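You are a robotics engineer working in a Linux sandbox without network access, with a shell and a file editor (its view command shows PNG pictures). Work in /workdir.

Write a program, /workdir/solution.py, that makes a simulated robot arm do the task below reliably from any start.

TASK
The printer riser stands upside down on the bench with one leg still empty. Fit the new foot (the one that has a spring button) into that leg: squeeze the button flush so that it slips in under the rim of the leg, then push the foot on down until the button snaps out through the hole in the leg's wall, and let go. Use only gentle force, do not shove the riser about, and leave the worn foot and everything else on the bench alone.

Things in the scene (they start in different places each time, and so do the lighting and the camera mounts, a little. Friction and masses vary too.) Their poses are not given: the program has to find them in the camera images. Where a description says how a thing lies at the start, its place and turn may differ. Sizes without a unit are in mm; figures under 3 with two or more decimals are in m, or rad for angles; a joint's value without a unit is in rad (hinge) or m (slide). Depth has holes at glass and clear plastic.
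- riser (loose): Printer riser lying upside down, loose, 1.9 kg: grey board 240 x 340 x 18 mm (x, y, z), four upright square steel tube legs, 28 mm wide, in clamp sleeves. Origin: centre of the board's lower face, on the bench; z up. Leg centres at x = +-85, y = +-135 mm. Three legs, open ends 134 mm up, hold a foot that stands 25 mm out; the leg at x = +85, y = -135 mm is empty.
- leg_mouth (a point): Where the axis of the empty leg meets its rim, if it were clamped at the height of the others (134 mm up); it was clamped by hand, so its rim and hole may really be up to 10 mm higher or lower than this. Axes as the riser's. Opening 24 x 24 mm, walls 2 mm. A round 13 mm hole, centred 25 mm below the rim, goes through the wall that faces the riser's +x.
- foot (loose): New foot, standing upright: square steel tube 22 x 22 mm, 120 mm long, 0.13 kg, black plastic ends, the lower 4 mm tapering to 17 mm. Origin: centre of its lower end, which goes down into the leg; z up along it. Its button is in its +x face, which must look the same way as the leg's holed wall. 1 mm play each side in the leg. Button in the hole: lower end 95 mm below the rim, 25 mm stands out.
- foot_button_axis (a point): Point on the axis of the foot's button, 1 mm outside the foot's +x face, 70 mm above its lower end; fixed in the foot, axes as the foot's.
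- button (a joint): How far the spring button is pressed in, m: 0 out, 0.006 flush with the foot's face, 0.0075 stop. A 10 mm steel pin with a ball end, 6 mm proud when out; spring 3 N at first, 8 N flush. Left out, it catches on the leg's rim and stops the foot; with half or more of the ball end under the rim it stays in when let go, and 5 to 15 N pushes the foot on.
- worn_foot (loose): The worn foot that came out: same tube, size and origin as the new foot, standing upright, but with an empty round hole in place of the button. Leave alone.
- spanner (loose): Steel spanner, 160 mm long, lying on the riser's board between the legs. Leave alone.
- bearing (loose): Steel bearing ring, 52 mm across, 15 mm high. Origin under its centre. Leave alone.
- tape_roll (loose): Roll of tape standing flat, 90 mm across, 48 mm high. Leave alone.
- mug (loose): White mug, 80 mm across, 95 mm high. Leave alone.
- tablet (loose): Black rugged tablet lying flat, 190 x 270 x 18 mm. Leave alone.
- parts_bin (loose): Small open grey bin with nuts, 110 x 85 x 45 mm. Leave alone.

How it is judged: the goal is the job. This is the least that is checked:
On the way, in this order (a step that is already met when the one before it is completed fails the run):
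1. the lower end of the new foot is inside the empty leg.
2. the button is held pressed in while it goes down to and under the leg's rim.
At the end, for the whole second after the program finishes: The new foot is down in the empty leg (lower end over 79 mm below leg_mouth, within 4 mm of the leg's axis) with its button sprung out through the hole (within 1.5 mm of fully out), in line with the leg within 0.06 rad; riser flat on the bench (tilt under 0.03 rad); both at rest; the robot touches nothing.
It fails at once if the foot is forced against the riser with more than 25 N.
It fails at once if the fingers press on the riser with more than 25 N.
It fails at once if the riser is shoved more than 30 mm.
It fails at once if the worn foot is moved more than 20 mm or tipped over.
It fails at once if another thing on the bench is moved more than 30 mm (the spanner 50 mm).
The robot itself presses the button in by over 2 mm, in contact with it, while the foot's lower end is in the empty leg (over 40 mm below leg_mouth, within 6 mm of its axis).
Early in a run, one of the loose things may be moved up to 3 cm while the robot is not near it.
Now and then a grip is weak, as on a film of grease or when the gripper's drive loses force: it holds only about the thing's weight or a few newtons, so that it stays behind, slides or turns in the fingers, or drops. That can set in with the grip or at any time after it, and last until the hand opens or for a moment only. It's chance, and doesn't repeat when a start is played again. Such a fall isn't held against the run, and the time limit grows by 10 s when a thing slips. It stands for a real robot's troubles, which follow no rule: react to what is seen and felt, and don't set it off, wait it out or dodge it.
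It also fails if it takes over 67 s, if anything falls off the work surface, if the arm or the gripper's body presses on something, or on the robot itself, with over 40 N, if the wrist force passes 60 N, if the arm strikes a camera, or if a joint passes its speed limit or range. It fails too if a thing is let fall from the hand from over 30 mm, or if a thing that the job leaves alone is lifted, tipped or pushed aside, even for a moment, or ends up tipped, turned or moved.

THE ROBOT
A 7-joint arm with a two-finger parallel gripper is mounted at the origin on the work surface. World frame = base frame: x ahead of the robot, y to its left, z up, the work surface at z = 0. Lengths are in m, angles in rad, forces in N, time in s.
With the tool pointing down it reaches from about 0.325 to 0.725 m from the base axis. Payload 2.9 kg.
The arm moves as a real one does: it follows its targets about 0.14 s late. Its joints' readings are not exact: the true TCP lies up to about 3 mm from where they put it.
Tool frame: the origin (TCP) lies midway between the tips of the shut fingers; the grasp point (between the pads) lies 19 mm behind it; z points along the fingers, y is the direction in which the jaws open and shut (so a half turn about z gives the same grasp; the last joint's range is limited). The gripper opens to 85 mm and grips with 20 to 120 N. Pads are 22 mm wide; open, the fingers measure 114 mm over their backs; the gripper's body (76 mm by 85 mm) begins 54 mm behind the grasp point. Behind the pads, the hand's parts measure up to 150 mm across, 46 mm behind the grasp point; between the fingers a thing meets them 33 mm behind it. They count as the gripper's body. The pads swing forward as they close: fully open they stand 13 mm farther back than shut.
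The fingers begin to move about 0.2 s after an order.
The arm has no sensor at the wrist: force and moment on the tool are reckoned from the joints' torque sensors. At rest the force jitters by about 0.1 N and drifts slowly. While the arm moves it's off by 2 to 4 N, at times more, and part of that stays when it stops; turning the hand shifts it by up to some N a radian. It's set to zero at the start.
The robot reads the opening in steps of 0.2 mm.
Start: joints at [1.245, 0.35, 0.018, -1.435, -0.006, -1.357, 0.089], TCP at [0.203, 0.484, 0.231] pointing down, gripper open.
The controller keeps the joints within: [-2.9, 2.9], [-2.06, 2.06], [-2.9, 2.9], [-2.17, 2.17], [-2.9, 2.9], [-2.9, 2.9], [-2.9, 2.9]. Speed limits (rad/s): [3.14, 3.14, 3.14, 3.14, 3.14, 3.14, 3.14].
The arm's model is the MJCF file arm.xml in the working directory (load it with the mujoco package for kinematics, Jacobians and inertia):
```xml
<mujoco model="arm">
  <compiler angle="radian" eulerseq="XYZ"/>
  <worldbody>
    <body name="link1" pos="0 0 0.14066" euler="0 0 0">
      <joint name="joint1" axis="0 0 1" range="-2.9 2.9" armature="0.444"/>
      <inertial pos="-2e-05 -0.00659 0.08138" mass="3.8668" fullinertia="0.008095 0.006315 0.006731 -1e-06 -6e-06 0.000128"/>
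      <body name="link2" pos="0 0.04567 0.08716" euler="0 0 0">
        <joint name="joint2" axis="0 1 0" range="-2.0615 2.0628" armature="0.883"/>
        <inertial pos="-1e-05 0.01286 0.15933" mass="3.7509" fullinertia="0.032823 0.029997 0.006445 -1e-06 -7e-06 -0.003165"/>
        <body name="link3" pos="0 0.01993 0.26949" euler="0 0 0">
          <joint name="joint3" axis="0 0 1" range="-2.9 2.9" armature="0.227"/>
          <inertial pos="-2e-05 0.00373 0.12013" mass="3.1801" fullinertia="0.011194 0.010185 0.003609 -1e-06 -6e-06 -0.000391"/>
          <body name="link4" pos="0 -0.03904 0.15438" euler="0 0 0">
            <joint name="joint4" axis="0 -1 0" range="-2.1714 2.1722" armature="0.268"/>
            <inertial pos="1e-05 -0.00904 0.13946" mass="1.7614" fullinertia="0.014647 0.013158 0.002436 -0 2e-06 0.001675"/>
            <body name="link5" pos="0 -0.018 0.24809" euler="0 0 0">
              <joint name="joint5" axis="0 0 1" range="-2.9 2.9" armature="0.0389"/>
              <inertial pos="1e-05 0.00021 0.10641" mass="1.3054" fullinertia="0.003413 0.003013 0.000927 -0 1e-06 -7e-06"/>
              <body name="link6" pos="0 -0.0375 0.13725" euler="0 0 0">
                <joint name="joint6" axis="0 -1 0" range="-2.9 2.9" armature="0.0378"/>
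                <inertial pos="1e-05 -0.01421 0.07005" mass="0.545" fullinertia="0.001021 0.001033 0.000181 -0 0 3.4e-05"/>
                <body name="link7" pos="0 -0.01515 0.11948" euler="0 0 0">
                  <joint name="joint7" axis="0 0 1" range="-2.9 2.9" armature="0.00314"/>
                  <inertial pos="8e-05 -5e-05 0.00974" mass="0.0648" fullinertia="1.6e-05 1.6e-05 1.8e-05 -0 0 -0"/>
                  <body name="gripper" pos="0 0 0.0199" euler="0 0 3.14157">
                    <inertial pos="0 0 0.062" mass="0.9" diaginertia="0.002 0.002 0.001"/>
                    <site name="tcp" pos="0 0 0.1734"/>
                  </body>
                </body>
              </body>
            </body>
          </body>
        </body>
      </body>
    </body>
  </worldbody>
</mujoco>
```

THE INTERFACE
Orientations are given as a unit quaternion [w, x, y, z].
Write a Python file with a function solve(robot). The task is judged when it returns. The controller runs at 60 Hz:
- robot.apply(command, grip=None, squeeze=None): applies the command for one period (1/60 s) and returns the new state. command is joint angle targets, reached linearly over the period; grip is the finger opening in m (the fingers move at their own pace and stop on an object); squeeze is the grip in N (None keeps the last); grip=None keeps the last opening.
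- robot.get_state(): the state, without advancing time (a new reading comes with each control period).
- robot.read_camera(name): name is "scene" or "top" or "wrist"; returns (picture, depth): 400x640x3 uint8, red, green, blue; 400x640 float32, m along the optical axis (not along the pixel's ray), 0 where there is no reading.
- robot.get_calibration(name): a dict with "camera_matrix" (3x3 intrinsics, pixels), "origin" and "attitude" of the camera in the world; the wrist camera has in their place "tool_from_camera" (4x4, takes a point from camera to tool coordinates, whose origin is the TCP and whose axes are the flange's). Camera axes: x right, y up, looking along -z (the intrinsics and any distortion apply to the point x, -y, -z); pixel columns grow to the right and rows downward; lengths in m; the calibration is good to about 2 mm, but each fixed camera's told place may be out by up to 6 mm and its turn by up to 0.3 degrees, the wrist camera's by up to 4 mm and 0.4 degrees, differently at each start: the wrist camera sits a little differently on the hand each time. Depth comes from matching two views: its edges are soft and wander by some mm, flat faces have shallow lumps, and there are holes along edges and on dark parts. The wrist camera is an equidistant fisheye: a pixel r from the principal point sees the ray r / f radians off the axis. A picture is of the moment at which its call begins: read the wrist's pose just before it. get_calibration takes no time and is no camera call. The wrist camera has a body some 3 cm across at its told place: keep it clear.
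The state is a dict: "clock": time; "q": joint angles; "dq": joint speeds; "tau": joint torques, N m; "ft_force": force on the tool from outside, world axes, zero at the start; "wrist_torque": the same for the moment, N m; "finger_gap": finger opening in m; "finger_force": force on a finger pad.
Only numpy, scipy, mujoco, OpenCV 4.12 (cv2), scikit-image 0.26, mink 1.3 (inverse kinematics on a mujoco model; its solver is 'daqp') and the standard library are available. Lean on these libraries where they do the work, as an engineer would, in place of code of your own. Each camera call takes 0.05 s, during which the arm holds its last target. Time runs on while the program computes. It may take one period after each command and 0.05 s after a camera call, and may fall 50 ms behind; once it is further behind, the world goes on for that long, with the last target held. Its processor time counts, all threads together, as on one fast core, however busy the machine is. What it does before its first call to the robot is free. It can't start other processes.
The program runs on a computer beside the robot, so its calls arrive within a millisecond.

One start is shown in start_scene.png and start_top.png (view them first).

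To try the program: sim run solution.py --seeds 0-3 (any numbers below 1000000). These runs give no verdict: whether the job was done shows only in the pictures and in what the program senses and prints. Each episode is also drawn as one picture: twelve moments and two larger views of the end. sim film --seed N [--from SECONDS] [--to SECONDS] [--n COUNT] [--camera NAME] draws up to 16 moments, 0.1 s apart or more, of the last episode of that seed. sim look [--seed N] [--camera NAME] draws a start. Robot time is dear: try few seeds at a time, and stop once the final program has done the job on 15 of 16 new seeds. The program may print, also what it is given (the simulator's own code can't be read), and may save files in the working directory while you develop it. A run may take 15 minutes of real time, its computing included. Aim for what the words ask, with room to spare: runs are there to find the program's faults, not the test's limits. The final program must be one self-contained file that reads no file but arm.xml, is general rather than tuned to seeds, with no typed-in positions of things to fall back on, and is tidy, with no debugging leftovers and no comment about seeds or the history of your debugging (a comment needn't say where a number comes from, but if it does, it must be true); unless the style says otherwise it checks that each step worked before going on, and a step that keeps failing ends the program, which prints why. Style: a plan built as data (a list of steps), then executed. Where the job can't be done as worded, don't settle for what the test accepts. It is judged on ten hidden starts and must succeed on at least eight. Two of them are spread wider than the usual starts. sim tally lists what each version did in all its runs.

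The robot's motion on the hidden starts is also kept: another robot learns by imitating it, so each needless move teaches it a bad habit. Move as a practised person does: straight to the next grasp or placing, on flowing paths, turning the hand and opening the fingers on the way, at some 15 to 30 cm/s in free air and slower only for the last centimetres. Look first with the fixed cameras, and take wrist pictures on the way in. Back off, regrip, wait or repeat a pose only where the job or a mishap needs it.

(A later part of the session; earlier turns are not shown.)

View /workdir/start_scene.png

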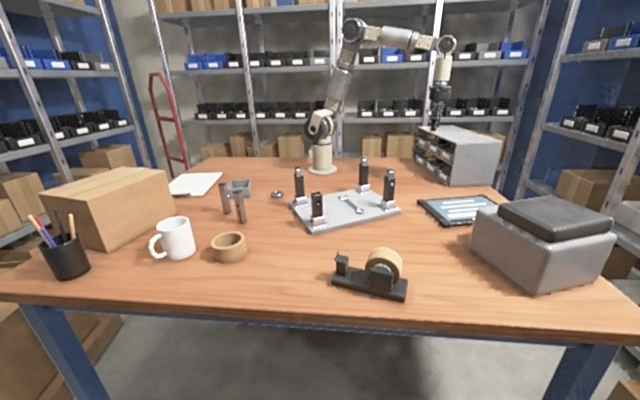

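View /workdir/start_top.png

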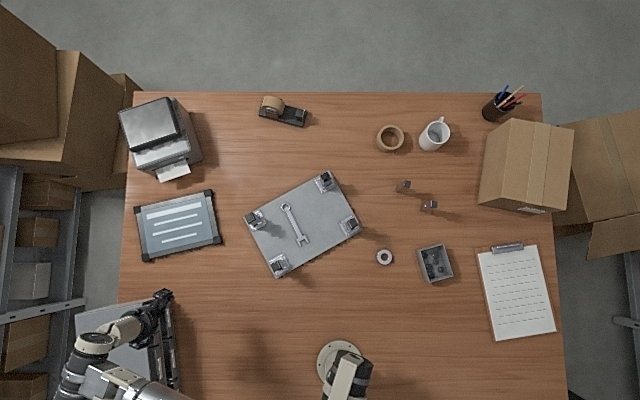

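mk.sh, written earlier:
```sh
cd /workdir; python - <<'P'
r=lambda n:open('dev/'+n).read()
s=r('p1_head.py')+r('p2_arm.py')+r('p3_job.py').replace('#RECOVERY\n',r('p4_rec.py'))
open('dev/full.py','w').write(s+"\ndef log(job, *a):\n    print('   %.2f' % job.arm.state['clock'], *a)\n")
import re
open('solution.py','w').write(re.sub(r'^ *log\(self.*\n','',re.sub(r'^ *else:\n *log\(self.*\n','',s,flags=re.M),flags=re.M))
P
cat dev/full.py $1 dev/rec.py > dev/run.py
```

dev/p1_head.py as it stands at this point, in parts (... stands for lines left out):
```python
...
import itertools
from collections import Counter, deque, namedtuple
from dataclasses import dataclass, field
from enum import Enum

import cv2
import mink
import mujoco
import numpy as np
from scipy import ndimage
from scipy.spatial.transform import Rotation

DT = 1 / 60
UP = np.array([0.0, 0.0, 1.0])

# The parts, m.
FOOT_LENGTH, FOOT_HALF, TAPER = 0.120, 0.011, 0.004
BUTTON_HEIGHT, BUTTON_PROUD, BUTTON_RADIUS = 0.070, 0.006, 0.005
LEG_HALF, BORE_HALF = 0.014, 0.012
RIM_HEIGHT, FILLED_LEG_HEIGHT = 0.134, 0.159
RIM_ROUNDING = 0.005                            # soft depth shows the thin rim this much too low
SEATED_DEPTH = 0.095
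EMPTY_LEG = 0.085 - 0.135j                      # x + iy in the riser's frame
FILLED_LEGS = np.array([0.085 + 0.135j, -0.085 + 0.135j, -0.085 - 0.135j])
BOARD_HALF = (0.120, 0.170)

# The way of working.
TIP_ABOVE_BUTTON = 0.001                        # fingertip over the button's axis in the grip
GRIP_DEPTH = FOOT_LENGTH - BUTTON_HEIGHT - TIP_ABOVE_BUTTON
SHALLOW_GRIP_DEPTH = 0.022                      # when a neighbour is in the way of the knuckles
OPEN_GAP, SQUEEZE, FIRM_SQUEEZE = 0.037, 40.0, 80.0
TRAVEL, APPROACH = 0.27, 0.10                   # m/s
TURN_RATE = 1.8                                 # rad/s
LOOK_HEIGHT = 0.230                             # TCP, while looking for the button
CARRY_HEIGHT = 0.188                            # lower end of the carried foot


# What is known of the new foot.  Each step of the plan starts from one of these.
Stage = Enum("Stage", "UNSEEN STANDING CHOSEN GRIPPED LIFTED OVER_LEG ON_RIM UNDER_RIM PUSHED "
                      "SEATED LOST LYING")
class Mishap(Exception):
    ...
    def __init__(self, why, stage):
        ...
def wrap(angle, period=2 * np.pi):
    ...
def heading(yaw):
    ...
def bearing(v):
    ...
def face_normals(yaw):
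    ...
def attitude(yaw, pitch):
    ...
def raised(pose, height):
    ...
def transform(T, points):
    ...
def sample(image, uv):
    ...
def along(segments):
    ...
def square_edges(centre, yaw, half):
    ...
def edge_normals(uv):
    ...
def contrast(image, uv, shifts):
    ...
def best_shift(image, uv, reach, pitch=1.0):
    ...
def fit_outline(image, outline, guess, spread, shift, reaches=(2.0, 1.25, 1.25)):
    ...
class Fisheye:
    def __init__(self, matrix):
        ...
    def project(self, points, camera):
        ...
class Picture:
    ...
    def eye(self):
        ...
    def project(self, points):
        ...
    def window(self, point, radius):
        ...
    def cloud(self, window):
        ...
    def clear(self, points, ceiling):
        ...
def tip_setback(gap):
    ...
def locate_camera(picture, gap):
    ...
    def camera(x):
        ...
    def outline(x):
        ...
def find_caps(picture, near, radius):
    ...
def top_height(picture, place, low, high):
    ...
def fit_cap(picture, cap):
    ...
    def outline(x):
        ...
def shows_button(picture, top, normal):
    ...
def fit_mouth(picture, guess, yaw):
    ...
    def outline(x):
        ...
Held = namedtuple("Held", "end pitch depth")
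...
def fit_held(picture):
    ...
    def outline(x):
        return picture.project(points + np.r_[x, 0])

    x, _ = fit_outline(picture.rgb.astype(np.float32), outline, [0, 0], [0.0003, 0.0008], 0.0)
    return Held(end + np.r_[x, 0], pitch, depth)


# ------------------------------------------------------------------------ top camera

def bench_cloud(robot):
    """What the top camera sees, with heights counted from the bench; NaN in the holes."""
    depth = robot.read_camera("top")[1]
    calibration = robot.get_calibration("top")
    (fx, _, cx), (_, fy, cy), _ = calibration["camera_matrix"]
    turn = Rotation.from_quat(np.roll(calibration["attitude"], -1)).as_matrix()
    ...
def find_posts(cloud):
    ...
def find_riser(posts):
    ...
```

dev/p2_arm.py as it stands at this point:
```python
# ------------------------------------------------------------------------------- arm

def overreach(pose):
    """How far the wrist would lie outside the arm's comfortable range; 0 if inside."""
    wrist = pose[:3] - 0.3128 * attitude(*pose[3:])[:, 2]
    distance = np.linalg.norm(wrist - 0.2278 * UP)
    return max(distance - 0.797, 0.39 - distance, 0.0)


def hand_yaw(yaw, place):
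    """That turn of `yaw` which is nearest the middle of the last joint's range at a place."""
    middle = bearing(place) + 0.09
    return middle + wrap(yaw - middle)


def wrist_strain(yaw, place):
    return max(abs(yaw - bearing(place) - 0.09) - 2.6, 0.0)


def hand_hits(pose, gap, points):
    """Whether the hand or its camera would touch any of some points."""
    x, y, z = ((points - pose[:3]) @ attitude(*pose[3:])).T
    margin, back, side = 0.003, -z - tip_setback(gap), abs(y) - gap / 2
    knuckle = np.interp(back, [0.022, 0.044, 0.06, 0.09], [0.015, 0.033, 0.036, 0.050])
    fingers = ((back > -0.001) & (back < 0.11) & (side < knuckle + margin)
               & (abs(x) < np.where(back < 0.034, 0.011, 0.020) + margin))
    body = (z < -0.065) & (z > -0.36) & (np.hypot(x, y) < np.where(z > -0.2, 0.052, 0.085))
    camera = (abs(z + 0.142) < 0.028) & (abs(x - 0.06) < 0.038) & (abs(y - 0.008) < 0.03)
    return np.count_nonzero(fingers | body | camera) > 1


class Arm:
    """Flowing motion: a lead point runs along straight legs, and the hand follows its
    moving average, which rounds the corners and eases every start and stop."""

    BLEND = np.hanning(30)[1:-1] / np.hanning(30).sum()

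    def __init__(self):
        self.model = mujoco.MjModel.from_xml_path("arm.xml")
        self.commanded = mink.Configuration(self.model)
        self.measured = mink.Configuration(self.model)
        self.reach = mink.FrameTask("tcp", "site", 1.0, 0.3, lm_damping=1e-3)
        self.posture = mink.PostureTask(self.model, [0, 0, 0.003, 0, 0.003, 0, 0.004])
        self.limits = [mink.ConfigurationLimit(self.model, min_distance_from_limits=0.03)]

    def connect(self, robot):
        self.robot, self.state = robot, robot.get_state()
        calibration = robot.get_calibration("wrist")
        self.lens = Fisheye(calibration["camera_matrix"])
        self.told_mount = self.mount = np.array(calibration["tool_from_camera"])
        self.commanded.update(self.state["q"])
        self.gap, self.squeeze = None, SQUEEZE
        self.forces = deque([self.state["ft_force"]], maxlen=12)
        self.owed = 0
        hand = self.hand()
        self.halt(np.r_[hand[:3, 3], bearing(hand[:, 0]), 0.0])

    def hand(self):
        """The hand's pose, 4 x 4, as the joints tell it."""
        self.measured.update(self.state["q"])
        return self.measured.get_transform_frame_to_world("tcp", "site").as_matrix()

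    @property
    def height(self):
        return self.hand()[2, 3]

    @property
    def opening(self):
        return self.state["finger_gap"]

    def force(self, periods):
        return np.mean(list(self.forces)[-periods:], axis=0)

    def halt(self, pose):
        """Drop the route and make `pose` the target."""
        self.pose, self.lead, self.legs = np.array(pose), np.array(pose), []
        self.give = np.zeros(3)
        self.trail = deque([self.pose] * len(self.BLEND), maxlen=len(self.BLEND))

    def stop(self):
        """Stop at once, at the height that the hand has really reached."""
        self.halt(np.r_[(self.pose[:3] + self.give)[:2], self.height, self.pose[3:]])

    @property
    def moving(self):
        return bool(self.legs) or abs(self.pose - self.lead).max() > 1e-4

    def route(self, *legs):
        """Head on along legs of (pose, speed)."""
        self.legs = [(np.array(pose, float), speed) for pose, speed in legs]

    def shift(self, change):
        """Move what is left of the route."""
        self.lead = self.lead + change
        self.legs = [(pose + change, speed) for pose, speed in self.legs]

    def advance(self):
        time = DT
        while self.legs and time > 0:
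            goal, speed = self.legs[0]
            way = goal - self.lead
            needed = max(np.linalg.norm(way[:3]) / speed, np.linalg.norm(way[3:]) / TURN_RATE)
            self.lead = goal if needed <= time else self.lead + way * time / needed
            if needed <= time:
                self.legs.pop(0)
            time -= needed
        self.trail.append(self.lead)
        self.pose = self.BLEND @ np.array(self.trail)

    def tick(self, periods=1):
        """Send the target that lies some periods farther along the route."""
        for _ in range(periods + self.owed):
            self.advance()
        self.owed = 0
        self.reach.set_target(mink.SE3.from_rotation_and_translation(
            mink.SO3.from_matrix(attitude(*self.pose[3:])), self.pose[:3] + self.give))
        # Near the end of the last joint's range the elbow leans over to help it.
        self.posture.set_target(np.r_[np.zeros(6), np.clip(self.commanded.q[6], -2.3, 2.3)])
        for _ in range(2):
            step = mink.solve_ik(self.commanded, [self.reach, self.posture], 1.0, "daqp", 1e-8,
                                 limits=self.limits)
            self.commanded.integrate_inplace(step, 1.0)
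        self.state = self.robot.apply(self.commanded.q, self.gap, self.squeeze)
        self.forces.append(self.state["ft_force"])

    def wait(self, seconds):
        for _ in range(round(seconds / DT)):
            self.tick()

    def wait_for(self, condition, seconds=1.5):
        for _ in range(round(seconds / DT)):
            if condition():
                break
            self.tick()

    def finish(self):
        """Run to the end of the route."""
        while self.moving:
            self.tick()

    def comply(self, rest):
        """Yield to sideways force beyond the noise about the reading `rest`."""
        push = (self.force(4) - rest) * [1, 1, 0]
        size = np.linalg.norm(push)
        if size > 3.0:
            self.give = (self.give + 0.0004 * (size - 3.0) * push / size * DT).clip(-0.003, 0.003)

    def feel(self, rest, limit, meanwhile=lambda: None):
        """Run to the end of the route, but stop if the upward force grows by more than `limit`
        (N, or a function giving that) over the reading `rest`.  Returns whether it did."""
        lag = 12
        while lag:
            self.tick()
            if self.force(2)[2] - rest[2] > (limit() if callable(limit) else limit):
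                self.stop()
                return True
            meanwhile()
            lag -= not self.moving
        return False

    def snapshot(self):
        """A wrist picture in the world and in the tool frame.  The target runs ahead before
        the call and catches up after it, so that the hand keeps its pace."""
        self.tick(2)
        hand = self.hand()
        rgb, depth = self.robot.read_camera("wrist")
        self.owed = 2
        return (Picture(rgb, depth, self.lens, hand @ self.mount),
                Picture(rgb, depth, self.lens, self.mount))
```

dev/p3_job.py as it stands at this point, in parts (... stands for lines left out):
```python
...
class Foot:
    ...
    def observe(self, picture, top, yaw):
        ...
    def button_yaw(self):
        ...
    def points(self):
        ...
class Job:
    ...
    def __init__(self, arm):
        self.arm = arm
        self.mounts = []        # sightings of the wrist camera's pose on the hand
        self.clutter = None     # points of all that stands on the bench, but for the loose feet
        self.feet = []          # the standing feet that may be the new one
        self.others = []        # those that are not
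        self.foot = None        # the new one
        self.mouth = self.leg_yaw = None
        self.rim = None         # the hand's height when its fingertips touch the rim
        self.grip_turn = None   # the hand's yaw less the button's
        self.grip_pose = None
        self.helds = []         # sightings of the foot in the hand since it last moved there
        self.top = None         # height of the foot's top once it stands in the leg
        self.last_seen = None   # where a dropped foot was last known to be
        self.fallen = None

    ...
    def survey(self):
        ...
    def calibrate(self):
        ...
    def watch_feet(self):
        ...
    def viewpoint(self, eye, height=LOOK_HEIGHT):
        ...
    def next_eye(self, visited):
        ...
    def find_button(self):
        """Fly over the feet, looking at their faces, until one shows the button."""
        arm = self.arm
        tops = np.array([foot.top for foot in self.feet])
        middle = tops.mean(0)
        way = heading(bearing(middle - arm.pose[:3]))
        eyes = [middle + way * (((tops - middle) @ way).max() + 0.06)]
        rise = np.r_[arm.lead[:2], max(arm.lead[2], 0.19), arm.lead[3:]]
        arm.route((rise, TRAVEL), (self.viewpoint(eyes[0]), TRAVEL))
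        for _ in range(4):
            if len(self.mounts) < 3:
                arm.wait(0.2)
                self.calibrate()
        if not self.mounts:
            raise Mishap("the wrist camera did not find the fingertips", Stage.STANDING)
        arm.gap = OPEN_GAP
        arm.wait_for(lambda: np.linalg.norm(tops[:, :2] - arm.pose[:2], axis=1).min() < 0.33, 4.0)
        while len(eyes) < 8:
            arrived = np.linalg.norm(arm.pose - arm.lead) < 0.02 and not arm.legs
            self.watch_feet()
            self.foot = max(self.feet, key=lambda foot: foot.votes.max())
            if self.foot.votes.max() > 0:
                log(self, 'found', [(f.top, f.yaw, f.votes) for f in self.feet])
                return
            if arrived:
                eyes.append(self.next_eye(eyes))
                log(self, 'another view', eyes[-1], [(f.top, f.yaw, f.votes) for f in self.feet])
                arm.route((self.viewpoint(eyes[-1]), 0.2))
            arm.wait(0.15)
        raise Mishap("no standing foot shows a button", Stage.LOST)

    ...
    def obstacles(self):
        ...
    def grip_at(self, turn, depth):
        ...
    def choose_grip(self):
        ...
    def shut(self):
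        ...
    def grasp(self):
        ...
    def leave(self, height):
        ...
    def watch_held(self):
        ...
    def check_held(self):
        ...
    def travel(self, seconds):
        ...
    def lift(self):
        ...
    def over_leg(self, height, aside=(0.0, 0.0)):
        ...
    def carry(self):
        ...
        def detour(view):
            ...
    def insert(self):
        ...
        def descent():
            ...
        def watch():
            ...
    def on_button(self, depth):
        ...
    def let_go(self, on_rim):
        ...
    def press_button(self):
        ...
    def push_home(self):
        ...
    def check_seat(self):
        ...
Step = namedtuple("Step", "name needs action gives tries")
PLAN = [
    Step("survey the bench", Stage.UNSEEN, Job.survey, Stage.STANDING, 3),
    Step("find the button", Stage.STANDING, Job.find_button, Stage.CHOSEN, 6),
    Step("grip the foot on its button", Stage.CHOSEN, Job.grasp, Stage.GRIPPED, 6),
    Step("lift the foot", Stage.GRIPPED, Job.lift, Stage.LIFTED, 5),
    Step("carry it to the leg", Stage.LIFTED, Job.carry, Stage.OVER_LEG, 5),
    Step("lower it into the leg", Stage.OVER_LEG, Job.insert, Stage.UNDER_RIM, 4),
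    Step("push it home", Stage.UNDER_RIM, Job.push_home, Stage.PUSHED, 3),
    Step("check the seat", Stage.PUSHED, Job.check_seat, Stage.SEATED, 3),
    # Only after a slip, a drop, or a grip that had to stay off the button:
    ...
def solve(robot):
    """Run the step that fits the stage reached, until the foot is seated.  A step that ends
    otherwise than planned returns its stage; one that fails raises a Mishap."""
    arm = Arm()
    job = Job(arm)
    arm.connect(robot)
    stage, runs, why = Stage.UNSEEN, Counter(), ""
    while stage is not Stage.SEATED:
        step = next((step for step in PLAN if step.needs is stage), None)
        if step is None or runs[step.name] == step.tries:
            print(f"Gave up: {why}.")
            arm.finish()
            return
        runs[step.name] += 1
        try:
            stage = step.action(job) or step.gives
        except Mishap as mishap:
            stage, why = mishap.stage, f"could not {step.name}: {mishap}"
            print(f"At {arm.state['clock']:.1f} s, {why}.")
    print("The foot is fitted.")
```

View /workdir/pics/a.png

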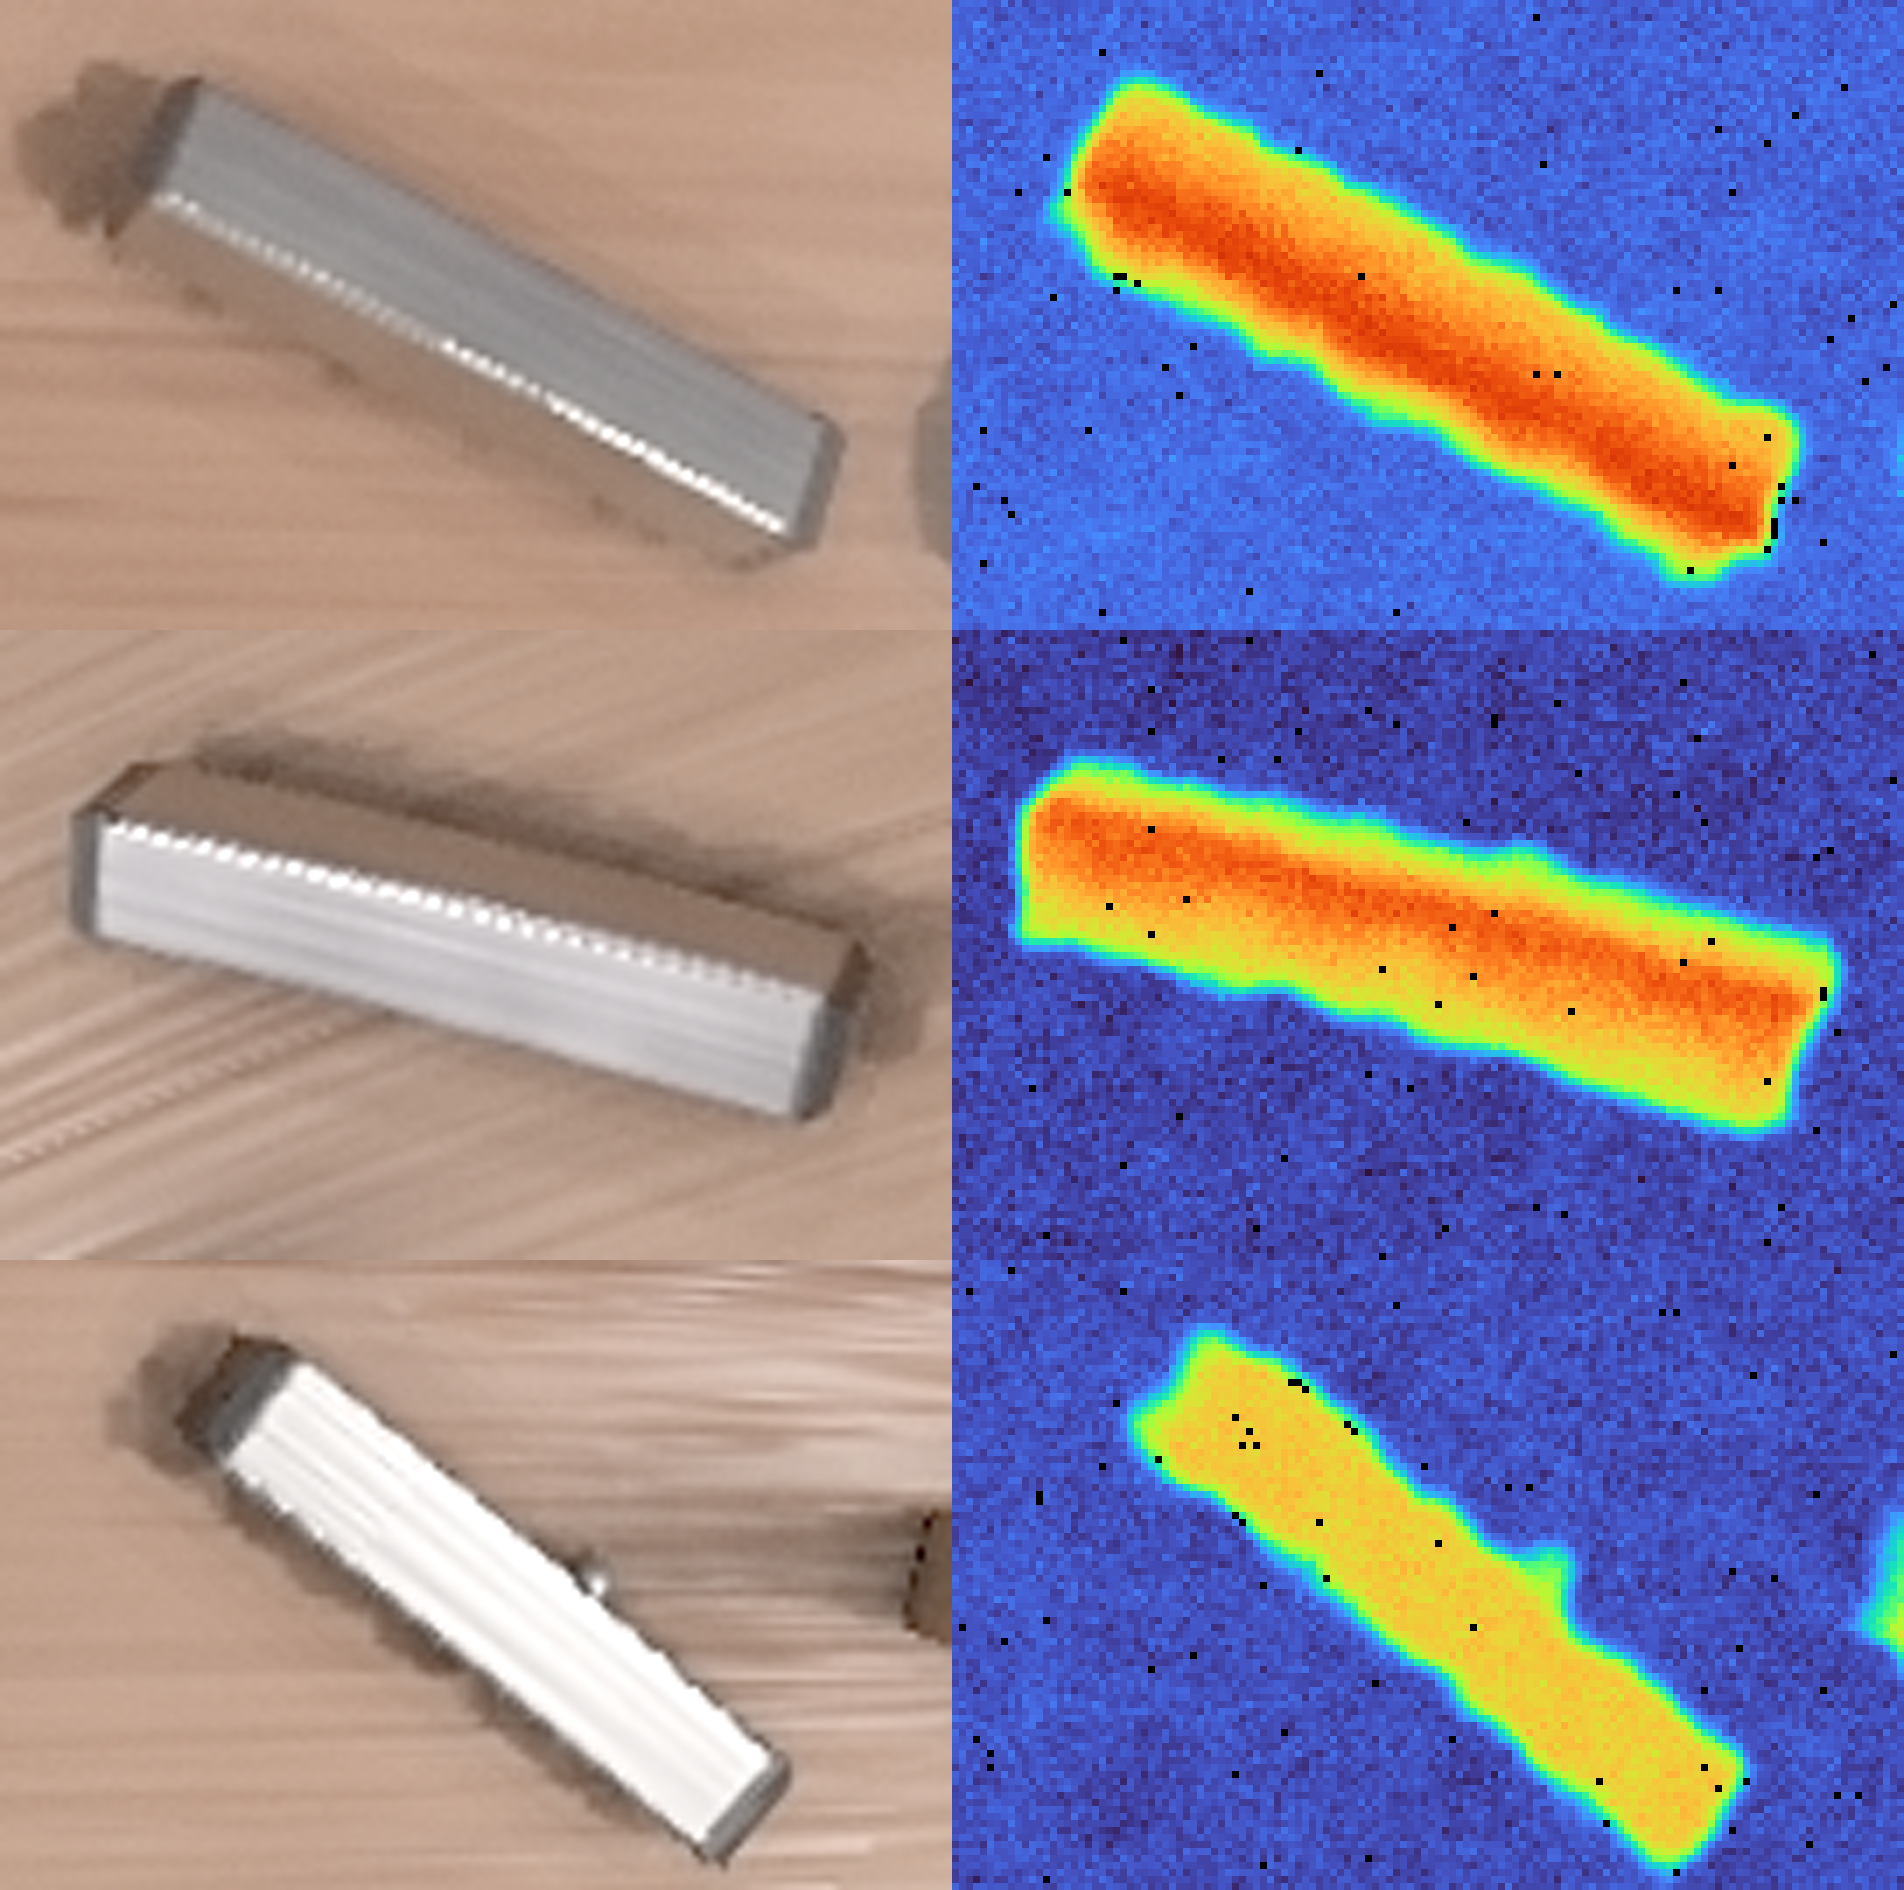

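```bash
cd /workdir/dev; python - <<'E'
s=open('p1_head.py').read()
s=s.replace("from scipy.spatial.transform","from scipy.spatial import cKDTree\nfrom scipy.spatial.transform")
s=s.replace('''# ------------------------------------------------------------------------ top camera
''','''def new_things(picture, known):
    """Clusters of the points that stand over the bench where no known point does."""
    p = picture.cloud(np.s_[::2, ::2])
    new = (p[..., 2] > 0.012) & (p[..., 2] < min(0.15, picture.eye[2] - 0.155))
    new &= np.linalg.norm(p[..., :2] - picture.eye[:2], axis=-1) < 0.42
    gap, _ = cKDTree(known * [1, 1, 1.3]).query(p[new] * [1, 1, 1.3], distance_upper_bound=0.015)
    new[new] = np.isinf(gap)
    labels, _ = ndimage.label(new)
    return [p[labels == label] for label in 1 + np.flatnonzero(np.bincount(labels.ravel())[1:] > 40)]


def fit_bar(points):
    """Centre and direction of the axis of a lying foot; None if the points are no such thing."""
    centre = points.mean(0)
    way = np.r_[np.linalg.svd(points[:, :2] - centre[:2], full_matrices=False)[2][0], 0.0]
    side = np.cross(UP, way)
    s, t = (points - centre) @ way, (points - centre) @ side
    ends = np.percentile(s, [0.5, 99.5])
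    if not 0.104 < np.ptp(ends) < 0.135 or not 0.014 < np.ptp(np.percentile(t, [2, 98])) < 0.036:
        return None
    spine = []
    for station in ends.mean() + np.linspace(-0.045, 0.045, 10):
        ring = abs(s - station) < 0.006
        if ring.sum() < 8:
            return None
        upper = ring & (points[:, 2] > np.percentile(points[ring, 2], 90) - 0.012)
        middle = np.percentile(t[upper], [3, 97]).mean()
        crown = points[upper][np.argsort(abs(t[upper] - middle))[:upper.sum() // 2], 2]
        spine.append([station - ends.mean(), middle, np.median(crown) - FOOT_HALF])
    spine = np.array(spine)
    (drift, rise), (offset, height) = np.polyfit(spine[:, 0], spine[:, 1:], 1)
    axis = way + drift * side + rise * UP
    centre = np.r_[(centre + ends.mean() * way + offset * side)[:2], height]
    return (centre, axis / np.linalg.norm(axis)) if height > 0.006 and abs(rise) < 0.5 else None


def end_rounding(picture, centre, axis):
    """How far the crown of a lying foot has sunk just short of the end that `axis` points to.
    It sinks more at the tapered end."""
    side = np.cross(UP, axis) / np.linalg.norm(axis[:2])
    s = np.arange(0.040, 0.070, 0.00025)
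    lines = (centre + FOOT_HALF * np.cross(axis, side) + s[:, None] * axis
             + np.linspace(-0.006, 0.006, 13)[:, None, None] * side)
    heights = sample((picture.cloud(np.s_[:, :]) @ np.cross(axis, side)).astype(np.float32),
                     picture.project(lines))[..., 0]
    sunk = []
    for height in heights:
        known = np.isfinite(height)
        if known[:40].sum() > 20 and known[40:].sum() > 40:
            drop = np.nanmedian(height[:40]) - np.interp(s, s[known], height[known])
            edge = s[np.argmax(drop > 0.008)]
            sunk.append(drop[(s > edge - 0.0045) & (s <= edge - 0.002)].sum() / 10)
    return np.median(sunk) if sunk else 0.0


# ------------------------------------------------------------------------ top camera
''')
open('p1_head.py','w').write(s)

s=open('p2_arm.py').read()
a=s.index("        self.reach.set_target("); b=s.index("        self.state = self.robot.apply")
s=s[:a]+"        self.solve(self.commanded, self.pose + np.r_[self.give, 0, 0])\n"+s[b:]
s=s.replace('''    def tick(self''','''    def solve(self, configuration, pose):
        self.reach.set_target(mink.SE3.from_rotation_and_translation(
            mink.SO3.from_matrix(attitude(*pose[3:])), pose[:3]))
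        # Near the end of the last joint's range the elbow leans over to help it.
        self.posture.set_target(np.r_[np.zeros(6), np.clip(configuration.q[6], -2.3, 2.3)])
        for _ in range(2):
            step = mink.solve_ik(configuration, [self.reach, self.posture], 1.0, "daqp", 1e-8,
                                 limits=self.limits)
            configuration.integrate_inplace(step, 1.0)

    def rehearse(self, joints, poses):
        """The joints after following poses from between(); None if they could not keep up."""
        trial = mink.Configuration(self.model, joints)
        for pose in poses:
            before = trial.q
            self.solve(trial, pose)
            error = self.reach.compute_error(trial)
            if abs(trial.q - before).max() > 0.25 or abs(error * [1, 1, 1, 0.1, 0.1, 0.1]).max() > 0.003:
                return None
        return trial.q

    def tick(self''')
s=s.replace('''class Arm:''','''def between(*poses):
    """Poses along straight legs, a tenth of a second apart at a careful pace."""
    steps = [np.linspace(a, b, 2 + int(10 * max(np.linalg.norm((b - a)[:3]) / CAREFUL,
                                                np.linalg.norm((b - a)[3:]) / CAREFUL_TURN)))[1:]
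             for a, b in zip(poses, poses[1:])]
    return np.concatenate(steps)


class Arm:''')
s=s.replace('''    return np.count_nonzero(fingers | body | camera) > 1''','''    if pose[2] + min(attitude(*pose[3:])[2] @ np.array([[0.07, 0, 0], [0, 0, 0], [-0.142, -0.07, -0.31]])
                     - [0.035, 0.05, 0.13]) < 0:
        return True
    return np.count_nonzero(fingers | body | camera) > 1''')
s=s.replace('''    if pose[2] + min(attitude(*pose[3:])[2] @ np.array([[0.07, 0, 0], [0, 0, 0], [-0.142, -0.07, -0.31]])
                     - [0.035, 0.05, 0.13]) < 0:
        return True
    return np.count_nonzero(fingers | body | camera) > 1''','''    # Camera, gripper body and wrist, and the room each needs over the bench.
    bulges = np.array([[0.07, 0, -0.142], [0, 0, -0.09], [0, 0, -0.31]])
    low = pose[2] + bulges @ attitude(*pose[3:])[2] < [0.035, 0.05, 0.13]
    return low.any() or np.count_nonzero(fingers | body | camera) > 1''').replace("would touch any of some points","would touch the bench or any of some points")
s=s.replace("np.linalg.norm(way[3:]) / TURN_RATE)","np.linalg.norm(way[3:]) / self.turn_rate)").replace("        self.owed = 0\n        hand","        self.owed, self.turn_rate = 0, TURN_RATE\n        hand")
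open('p2_arm.py','w').write(s)
s=open('p1_head.py').read()
s=s.replace("LOOK_HEIGHT =","CAREFUL, CAREFUL_TURN = 0.18, 1.0               # the same with the hand tilted\nLOOK_HEIGHT =",1)
s=s.replace("OPEN_GAP, SQUEEZE, FIRM_SQUEEZE = 0.037, 40.0, 80.0","OPEN_GAP, WIDE_GAP = 0.037, 0.046\nSQUEEZE, FIRM_SQUEEZE = 40.0, 80.0")
open('p1_head.py','w').write(s)
s=open('p3_job.py').read()
s=s.replace("        while len(eyes) < 8:\n","        while len(eyes) < (8 if any(foot.yaw is not None for foot in self.feet) else 3):\n")
s=s.replace("        self.fallen = None\n","        self.fallen = None      # centre and axis of a lying foot\n        self.around = None      # points of the bench and things about it\n")
s=s.replace("        runs[step.name] += 1\n","        runs[step.name] += 1\n        arm.turn_rate = TURN_RATE\n")
open('p3_job.py','w').write(s)
E
cat > p4_rec.py <<'E'
    # -- after a drop

    def look_for_foot(self):
        """Look about from above the place where the foot was lost: it may stand in the leg,
        stand on the bench, or lie somewhere."""
        arm, place = self.arm, self.last_seen if self.last_seen is not None else self.feet[0].top
        arm.gap, arm.squeeze = OPEN_GAP, SQUEEZE
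        known = np.concatenate([self.clutter] + [foot.points() for foot in self.others])
        for outward in (0.0, 0.16, -0.14):
            view = self.viewpoint(place + outward * heading(bearing(place)), 0.27)
            rise = np.r_[arm.lead[:2], max(arm.lead[2], 0.22), arm.lead[3:]]
            if abs(arm.lead[4]) > 0.1:
                arm.turn_rate = CAREFUL_TURN
            arm.route((rise, CAREFUL), (view, TRAVEL))
            arm.finish()
            arm.wait(0.3)
            picture, _ = arm.snapshot()
            self.top = top_height(picture, self.mouth, self.mouth[2] + 0.015, self.mouth[2] + 0.075)
            if self.top:
                return Stage.ON_RIM
            things = new_things(picture, known)
            bars = [bar for bar in map(fit_bar, things) if bar]
            log(self, 'things', [(len(t), t.mean(0)) for t in things], bars)
            if bars:
                self.fallen = min(bars, key=lambda bar: np.linalg.norm(bar[0] - place))
                self.around = picture.cloud(np.s_[::3, ::3]).reshape(-1, 3)
                self.others += [foot for foot in self.feet if foot is not self.foot]
                self.feet = []
                return Stage.LYING
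            peaks = [thing[np.argsort(thing[:, 2])[-10]] for thing in things]
            tops = [cap for peak in peaks if peak[2] > FOOT_LENGTH - 0.008
                    for cap in find_caps(picture, peak, 0.02)]
            if tops:
                self.feet = [Foot(top) for top in tops]
                return Stage.STANDING
        raise Mishap("it is nowhere to be seen", None)

    def inspect_fallen(self):
        """Look at the lying foot from close above.  Returns its top end, its axis towards the
        tapered end, and the points to keep clear of."""
        arm, (centre, axis) = self.arm, self.fallen
        known, view = self.obstacles(), self.viewpoint(centre, 0.27)
        low = view
        for height in centre[2] + np.arange(0.18, 0.05, -0.02):
            pose = self.viewpoint(centre, height)
            if hand_hits(raised(pose, -0.015), OPEN_GAP + 0.02, known):
                break
            low = pose
        arm.route((np.r_[low[:2], max(low[2], 0.2), low[3:]], TRAVEL), (low, TRAVEL))
        arm.finish()
        taper = 0.0
        for _ in range(3):
            picture, _ = arm.snapshot()
            p = picture.cloud(np.s_[:, :]).reshape(-1, 3)
            s = (p - centre) @ axis
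            off = p - centre - s[:, None] * axis
            own = (abs(s) < 0.069) & (np.linalg.norm(off, axis=1) < 0.021)
            centre, axis = fit_bar(p[own & (off[:, 2] > 0)]) or (centre, axis)
            taper += end_rounding(picture, centre, axis) - end_rounding(picture, centre, -axis)
            log(self, 'fallen', centre, axis, taper, low[2])
        axis = axis if taper > 0 else -axis
        near = ~own & (np.linalg.norm(p[:, :2] - centre[:2], axis=1) < 0.1) & (p[:, 2] < low[2] - 0.01)
        far = (np.linalg.norm(known[:, :2] - centre[:2], axis=1) > 0.09) | (known[:, 2] > 0.05)
        return centre - FOOT_LENGTH / 2 * axis, axis, np.concatenate([p[near][::6], known[far]])

    def free_spots(self, place):
        """Bare spots of the bench with room about them, the nearest to a place first."""
        p = self.around[np.linalg.norm(self.around[:, :2] - place[:2], axis=1) < 0.4]
        radius = np.hypot(p[:, 0], p[:, 1])
        bare = p[(abs(p[:, 2]) < 0.005) & (radius > 0.42) & (radius < 0.64)][::5]
        room = cKDTree(self.obstacles()[:, :2]).query(bare[:, :2])[0]
        things = p[(p[:, 2] > 0.007) & (p[:, 2] < 0.05)]
        bare = bare[(room > 0.075) & (cKDTree(things[:, :2]).query(bare[:, :2])[0] > 0.025)]
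        spots = []
        while len(bare) and len(spots) < 5:
            spot = bare[np.argmin(np.linalg.norm(bare - place, axis=1))]
            near = np.linalg.norm(bare - spot, axis=1)
            spots.append(np.r_[spot[:2], np.median(bare[near < 0.03, 2])])
            bare = bare[near > 0.08]
        return spots

    def clear_way(self, joints, poses, gap, obstacles, load=()):
        """The joints at the end of a way that the arm can follow and that keeps the hand, and
        points that it carries, clear of the obstacles; otherwise None."""
        poses = between(*poses)
        if any(overreach(pose) for pose in poses):
            return None
        high = obstacles[obstacles[:, 2] > 0.03]
        for pose in poses[::-1]:
            if hand_hits(pose, gap, obstacles if pose[2] < 0.06 else high) or any(
                    (np.linalg.norm(high - pose[:3] - attitude(*pose[3:]) @ point, axis=1) < 0.025).any()
                    for point in load):
                return None
        return self.arm.rehearse(joints, poses)

    def ways_to_pick(self, top, axis, obstacles):
        """Grips across the lying foot, with the hand leaning over its top end so that it has less
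        far to tilt afterwards: the poses that lead to each, and the joints there."""
        arm = self.arm
        for lean, back, side in itertools.product((0.75, 0.5, 0.25), (0.03, 0.055, 0.085), (1, -1)):
            point = top + back * axis
            yaw = hand_yaw(bearing(side * axis), point)
            grip = np.r_[point + FOOT_HALF * (np.sin(lean) - 0.65) * UP, yaw, side * lean]
            near = grip - np.r_[0.05 * attitude(*grip[3:])[:, 2], 0, 0]
            poses = [np.r_[arm.lead[:2], 0.21, arm.lead[3:]], np.r_[near[:2], 0.21, near[3:]], near, grip]
            if not hand_hits(grip, WIDE_GAP, obstacles):
                joints = self.clear_way(arm.commanded.q, [arm.lead] + poses, WIDE_GAP, obstacles)
                if joints is not None:
                    yield poses, joints

    def ways_to_stand(self, joints, grip, end, axis, spots, obstacles):
        """Ways from a grip on the lying foot to stand it on a spot, and from there back up."""
        turn = attitude(*grip[3:])
        end, axis = (end - grip[:3]) @ turn, axis @ turn
        pitch = -np.arctan2(axis[0], axis[2])
        load = [end - k * axis for k in (0.0, 0.04, 0.08, 0.12)]
        for spot, height in itertools.product(spots, (0.17, 0.29)):
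            yaws = [hand_yaw(yaw, spot) for yaw in grip[3] + np.arange(10) * np.pi / 5]
            for yaw in sorted(yaws, key=lambda yaw: abs(yaw - grip[3])):
                put = np.r_[spot - attitude(yaw, pitch) @ end, yaw, pitch]
                away = put - np.r_[0.06 * attitude(yaw, pitch)[:, 2], 0, 0]
                there = [np.r_[grip[:2], height, grip[3:]], np.r_[put[:2], height, put[3:]], put]
                back = [away, np.r_[away[:2], 0.2, away[3:]], self.viewpoint(spot)]
                if overreach(put) or overreach(away) or hand_hits(put, WIDE_GAP, obstacles):
                    continue
                q = self.clear_way(joints, [grip] + there, 2 * FOOT_HALF, obstacles, load)
                if q is not None and self.clear_way(q, [put] + back, WIDE_GAP, obstacles) is not None:
                    yield there, back, spot

    def stand_up(self):
        """Pick the lying foot up, turn it upright and stand it on a free spot of the bench."""
        arm = self.arm
        top, axis, obstacles = self.inspect_fallen()
        end, spots = top + FOOT_LENGTH * axis, self.free_spots(self.fallen[0])
        ways = ((pick, *way) for pick, joints in self.ways_to_pick(top, axis, obstacles)
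                for way in self.ways_to_stand(joints, pick[-1], end, axis, spots, obstacles))
        pick, there, back, spot = next(ways, (None,) * 4)
        log(self, 'way', pick, there, spots)
        if pick is None:
            raise Mishap("it lies where the hand cannot get at it", None)
        arm.gap, arm.squeeze, arm.turn_rate = WIDE_GAP, FIRM_SQUEEZE, CAREFUL_TURN
        self.last_seen = top

        def ease_down(pose, way, beyond, meanwhile=lambda: None):
            arm.wait_for(lambda: not arm.legs, 12.0)
            way = np.r_[way, 0, 0]
            arm.route((pose - 0.008 * way, 0.06), (pose + beyond * way, 0.012))
            arm.wait(0.4)
            return arm.feel(arm.force(12), 6.0, meanwhile)

        arm.route(*[(pose, CAREFUL) for pose in pick[:-1]])
        ease_down(pick[-1], attitude(*pick[-1][3:])[:, 2], 0.0)
        self.shut()
        arm.wait(0.1)
        log(self, 'picked', arm.opening, arm.hand()[:3, 3] - pick[-1][:3])
        arm.route(*[(pose, CAREFUL) for pose in there[:-1] + [raised(there[-1], 0.05)]])
        while arm.legs:
            self.travel(DT)
        touched = ease_down(there[-1], -UP, 0.008, self.check_held)
        log(self, 'stood', touched, arm.height - there[-1][2])
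        arm.gap = WIDE_GAP
        arm.wait_for(lambda: arm.opening > 0.04)
        arm.route((back[0], APPROACH), *[(pose, CAREFUL) for pose in back[1:]])
        arm.wait_for(lambda: not arm.legs, 8.0)
        self.last_seen = spot
        if not touched:
            raise Mishap("the foot did not meet the bench", Stage.LOST)
        self.feet = [Foot(spot + FOOT_LENGTH * UP)]

E
sed -i 's/self.check_held()\n            periods/XX/' p3_job.py; sh mk.sh dev/drop.py; cd ..;  sim run dev/run.py --seeds 16-19 | grep -v -e drawn -e ' mouth '
```

```text
seed 16: stopped at 9.86 s: joint 1 passed its speed limit (9.86 s)
  peaks (forces smoothed over 0.04 s; joint_speed as a share of its limit): {'wrist_N': 8.76, 'joint_speed': 1.16}
  printed:
    tag 0.35719
       0.07 [0.4194 0.0485 0.134 ] -2.1580039016640957 [array([ 0.5243, -0.3397,  0.12  ]), array([ 0.4196, -0.077 ,  0.12  ])]
       2.00 found [(array([ 0.5243, -0.3397,  0.12  ]), None, array([0., 0., 0., 0.])), (array([ 0.418 , -0.0926,  0.1188]), 1.1373909714055102, array([ 2., -3.,  0.,  0.]))]
       4.13 gripped 0.021581999999999997 True 0.04899999999999999 [-0.0002 -0.0009  0.0006]
       4.62 SLID Held(end=array([0.0021, 0.0006, 0.0763]), pitch=0.03399966048366764, depth=0.04367029318235031) 26.140539050102234 0.0923233221740829
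       6.33 FORCED DROP [ 0.4115 -0.0069  0.2627]
       6.90 no held fit 0.021581999999999997
    At 7.0 s, could not carry it to the leg: the foot slipped out of the fingers.
       9.10 things [(60, array([ 0.5239, -0.3282,  0.0302])), (174, array([0.4239, 0.0566, 0.1104])), (97, array([ 0.4039, -0.2365,  0.0384])), (385, array([ 0.3646, -0.0618,  0.0203]))] [(array([ 0.3633, -0.0639,  0.0106]), array([-0.4928, -0.8702,  0.002 ]))]
seed 17: ran (39.01 s, 0.09 s of it while the program computed)
  peaks (forces smoothed over 0.04 s; joint_speed as a share of its limit): {'wrist_N': 7.71, 'joint_speed': 0.61}
  printed:
    tag 0.38430
       0.07 [0.6406 0.0245 0.134 ] -0.09659454561160319 [array([ 0.4798, -0.3475,  0.12  ]), array([ 0.4704, -0.2299,  0.12  ])]
       3.68 another view [ 0.5416 -0.2789  0.1187] [(array([ 0.4889, -0.3531,  0.1186]), 0.1946063418675566, array([ 0., -5.,  0., -1.])), (array([ 0.4816, -0.2489,  0.1187]), -0.07714858308660275, array([ 0., -5., -4., -2.]))]
       4.55 found [(array([ 0.4886, -0.3524,  0.1187]), 0.20274862147977118, array([-2., -6.,  0., -3.])), (array([ 0.4815, -0.2506,  0.1186]), -0.03205699187643127, array([ 1., -5., -4., -6.]))]
       6.88 gripped 0.021581999999999997 True 0.04899999999999999 [-0.0005 -0.0002  0.0006]
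       8.45 FORCED DROP [ 0.5281 -0.1475  0.2563]
       9.02 no held fit 0.021581999999999997
    At 9.1 s, could not carry it to the leg: the foot slipped out of the fingers.
       10.73 things [(137, array([0.653 , 0.0239, 0.113 ])), (421, array([ 0.6132, -0.0502,  0.0287])), (62, array([ 0.4881, -0.3466,  0.0298])), (69, array([0.4928, 0.0288, 0.1046])), (57, array([ 0.3825, -0.3008,  0.0362]))] [(array([ 0.6139, -0.0518,  0.0194]), array([-0.2044,  0.962 ,  0.1808]))]
       11.92 fallen [ 0.6149 -0.0527  0.02  ] [ 0.1938 -0.9649 -0.1774] 0.00015368461608886722 0.07941980276095342
       11.98 fallen [ 0.6148 -0.0527  0.02  ] [ 0.1966 -0.9642 -0.1777] 0.0007902514189481735 0.07941980276095342
       12.05 fallen [ 0.615  -0.0528  0.02  ] [ 0.1918 -0.965  -0.1788] 0.001283518597483635 0.07941980276095342
       12.05 way [array([ 0.5467, -0.0461,  0.21  , -0.0841,  0.    ]), array([ 0.6151, -0.0534,  0.21  , -1.3746,  0.5   ]), array([ 0.6151, -0.0534,  0.0575, -1.3746,  0.5   ]), array([ 0.6198, -0.0769,  0.0136, -1.3746,  0.5   ])] [array([ 0.6198, -0.0769,  0.17  , -1.3746,  0.5   ]), array([ 0.5816, -0.0792,  0.17  , -1.3746, -0.8911]), array([ 0.5816, -0.0792,  0.0327, -1.3746, -0.8911])] [array([ 0.5819, -0.0811, -0.002 ]), array([ 0.6193, -0.1596, -0.0019]), array([ 0.5005, -0.088 , -0.0018]), array([ 0.5369, -0.1729, -0.0019]), array([ 0.5937, -0.2381, -0.0011])]
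       17.48 picked 0.020196 [-0.0001 -0.0003  0.0001]
       21.99 stood True 0.0008951993407060738
       25.21 found [(array([ 0.5829, -0.0835,  0.1187]), 0.1634481547787544, array([ 2.,  0.,  0., -1.]))]
       27.62 gripped 0.021581999999999997 True 0.04899999999999999 [-0.001  -0.0009  0.0007]
       29.34 (0.05, (0, 0.037)) Held(end=array([-0.0015,  0.0008,  0.0713]), pitch=0.0013860145538848803, depth=0.04870189920287999)
       33.81 touch True tips - seen -0.0008946354941930523 sunk 0.07219273629131306 give [0. 0. 0.]
       34.33 let go True 0.048845173656510504
       36.79 pushed True 0.022742136690533543
       37.66 seat 0.02184456582503827
    The foot is fitted.
seed 18: stopped at 12.01 s: the force at the wrist passed 60 N (12.01 s)
  peaks (forces smoothed over 0.04 s; joint_speed as a share of its limit): {'wrist_N': 60.19, 'joint_speed': 0.67}
  printed:
    tag 0.36694
       0.07 [0.4382 0.2086 0.134 ] 2.761678061780794 [array([ 0.5364, -0.1997,  0.12  ]), array([ 0.5228, -0.292 ,  0.12  ])]
       3.47 found [(array([ 0.5371, -0.2051,  0.1189]), 0.19492846667023164, array([ 0., -3., -2., -2.])), (array([ 0.5252, -0.2667,  0.1187]), 0.5398709133642029, array([-4., -4.,  0.,  2.]))]
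       5.77 gripped 0.021581999999999997 True 0.04899999999999999 [ 0.0001 -0.0001  0.0007]
       7.97 FORCED DROP [0.4932 0.0202 0.2553]
       8.53 no held fit 0.021581999999999997
    At 8.6 s, could not carry it to the leg: the foot slipped out of the fingers.
       10.60 things [(328, array([0.495 , 0.2729, 0.0281])), (213, array([0.4343, 0.2059, 0.1215])), (61, array([ 0.5314, -0.1907,  0.0341]))] [(array([0.4949, 0.2739, 0.0186]), array([ 0.4007,  0.8976, -0.1837]))]
       11.83 fallen [0.4955 0.27   0.0198] [ 0.3543  0.917  -0.1833] -0.0005958057940006256 0.11863031739519633
       11.90 fallen [0.498  0.2697 0.02  ] [ 0.3213  0.9296 -0.1805] -0.0006624014249869761 0.11863031739519633
seed 19: ran (43.28 s, 0.31 s of it while the program computed)
  peaks (forces smoothed over 0.04 s; joint_speed as a share of its limit): {'wrist_N': 7.03, 'joint_speed': 0.55}
  printed:
    tag 0.37986
       0.07 [0.6139 0.0057 0.134 ] -0.3871967224957145 [array([ 0.5243, -0.2282,  0.12  ]), array([ 0.452 , -0.3026,  0.12  ])]
       3.55 another view [ 0.4351 -0.3572  0.1189] [(array([ 0.5251, -0.2409,  0.1192]), -0.1309830025969133, array([ 0., -5., -6., -2.])), (array([ 0.4651, -0.2972,  0.1189]), 0.35144439470400923, array([-7., -3.,  0., -1.]))]
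       4.20 found [(array([ 0.522 , -0.2403,  0.119 ]), -0.12891036305154724, array([ 0., -5., -7., -5.])), (array([ 0.4618, -0.297 ,  0.1188]), 0.3567676971721089, array([-8., -3.,  2., -4.]))]
       6.28 gripped 0.021581999999999997 True 0.04899999999999999 [0.0006 0.     0.0006]
       6.77 SLID Held(end=array([ 0.0008, -0.0002,  0.073 ]), pitch=0.02841253548906876, depth=0.04702839229174009) 48.758825808763504 0.09112320191327253
       7.85 FORCED DROP [ 0.5095 -0.2039  0.2603]
       8.42 no held fit 0.021581999999999997
    At 8.5 s, could not carry it to the leg: the foot slipped out of the fingers.
       9.98 things [(83, array([ 0.6763, -0.3748,  0.0745])), (424, array([ 0.6171, -0.1208,  0.0196])), (58, array([0.6203, 0.0171, 0.1147])), (65, array([ 0.6096, -0.0076,  0.1155])), (43, array([ 0.5244, -0.2285,  0.029 ])), (68, array([ 0.4153, -0.2262,  0.0343])), (59, array([ 0.3101, -0.2622,  0.0343]))] [(array([ 0.6172, -0.1211,  0.0096]), array([0.222 , 0.975 , 0.0039]))]
       11.23 fallen [ 0.617  -0.122   0.0102] [0.2218 0.9751 0.0013] 0.0003049857914447785 0.06961317128543146
       11.30 fallen [ 0.6171 -0.122   0.0102] [0.2185 0.9758 0.0013] 0.000741172954440117 0.06961317128543146
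       11.37 fallen [ 0.6171 -0.1217  0.0102] [0.2206 0.9754 0.0008] 0.0010795699432492257 0.06961317128543146
       11.37 way [array([ 0.548 , -0.1075,  0.21  , -0.1937,  0.    ]), array([ 0.6151, -0.1305,  0.21  ,  1.3484,  0.75  ]), array([ 0.6151, -0.1305,  0.0472,  1.3484,  0.75  ]), array([ 0.6226, -0.0973,  0.0106,  1.3484,  0.75  ])] [array([ 0.6226, -0.0973,  0.17  ,  1.3484,  0.75  ]), array([ 0.4559, -0.443 ,  0.17  ,  1.9767, -0.8216]), array([ 0.4559, -0.443 ,  0.033 ,  1.9767, -0.8216])] [array([ 0.5818, -0.1081, -0.0019]), array([ 0.5107, -0.1511, -0.0025]), array([ 0.5103, -0.0691, -0.0012]), array([ 0.456 , -0.4433, -0.002 ]), array([ 0.38  , -0.4   , -0.0024])]
       17.43 picked 0.019998 [-0.     -0.001   0.0002]
       22.32 stood True 0.005617159125140922
       27.26 another view [ 0.489  -0.354   0.1187] [(array([ 0.459 , -0.444 ,  0.1187]), 0.3744162950416842, array([ 0.,  0.,  0., -1.]))]
       28.12 another view [ 0.3975 -0.44    0.1185] [(array([ 0.4575, -0.44  ,  0.1185]), 0.39026865803797556, array([-2., -1.,  0., -3.]))]
       28.99 found [(array([ 0.4545, -0.4447,  0.1189]), 0.40857088333653274, array([-4., -5.,  2., -3.]))]
       31.19 gripped 0.021581999999999997 True 0.04899999999999999 [ 0.0003 -0.0001  0.0007]
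       34.26 (0.055, (-0.02, 0)) Held(end=array([-0.0016, -0.0006,  0.0715]), pitch=0.0057156974338347264, depth=0.04849295477914105)
       37.96 touch True tips - seen 0.00016506656684206478 sunk 0.07134197865401688 give [0. 0. 0.]
       38.48 let go True 0.04870063631797977
       41.06 pushed True 0.022308453596505295
       41.92 seat 0.021792109559547412
    The foot is fitted.
4 run
```

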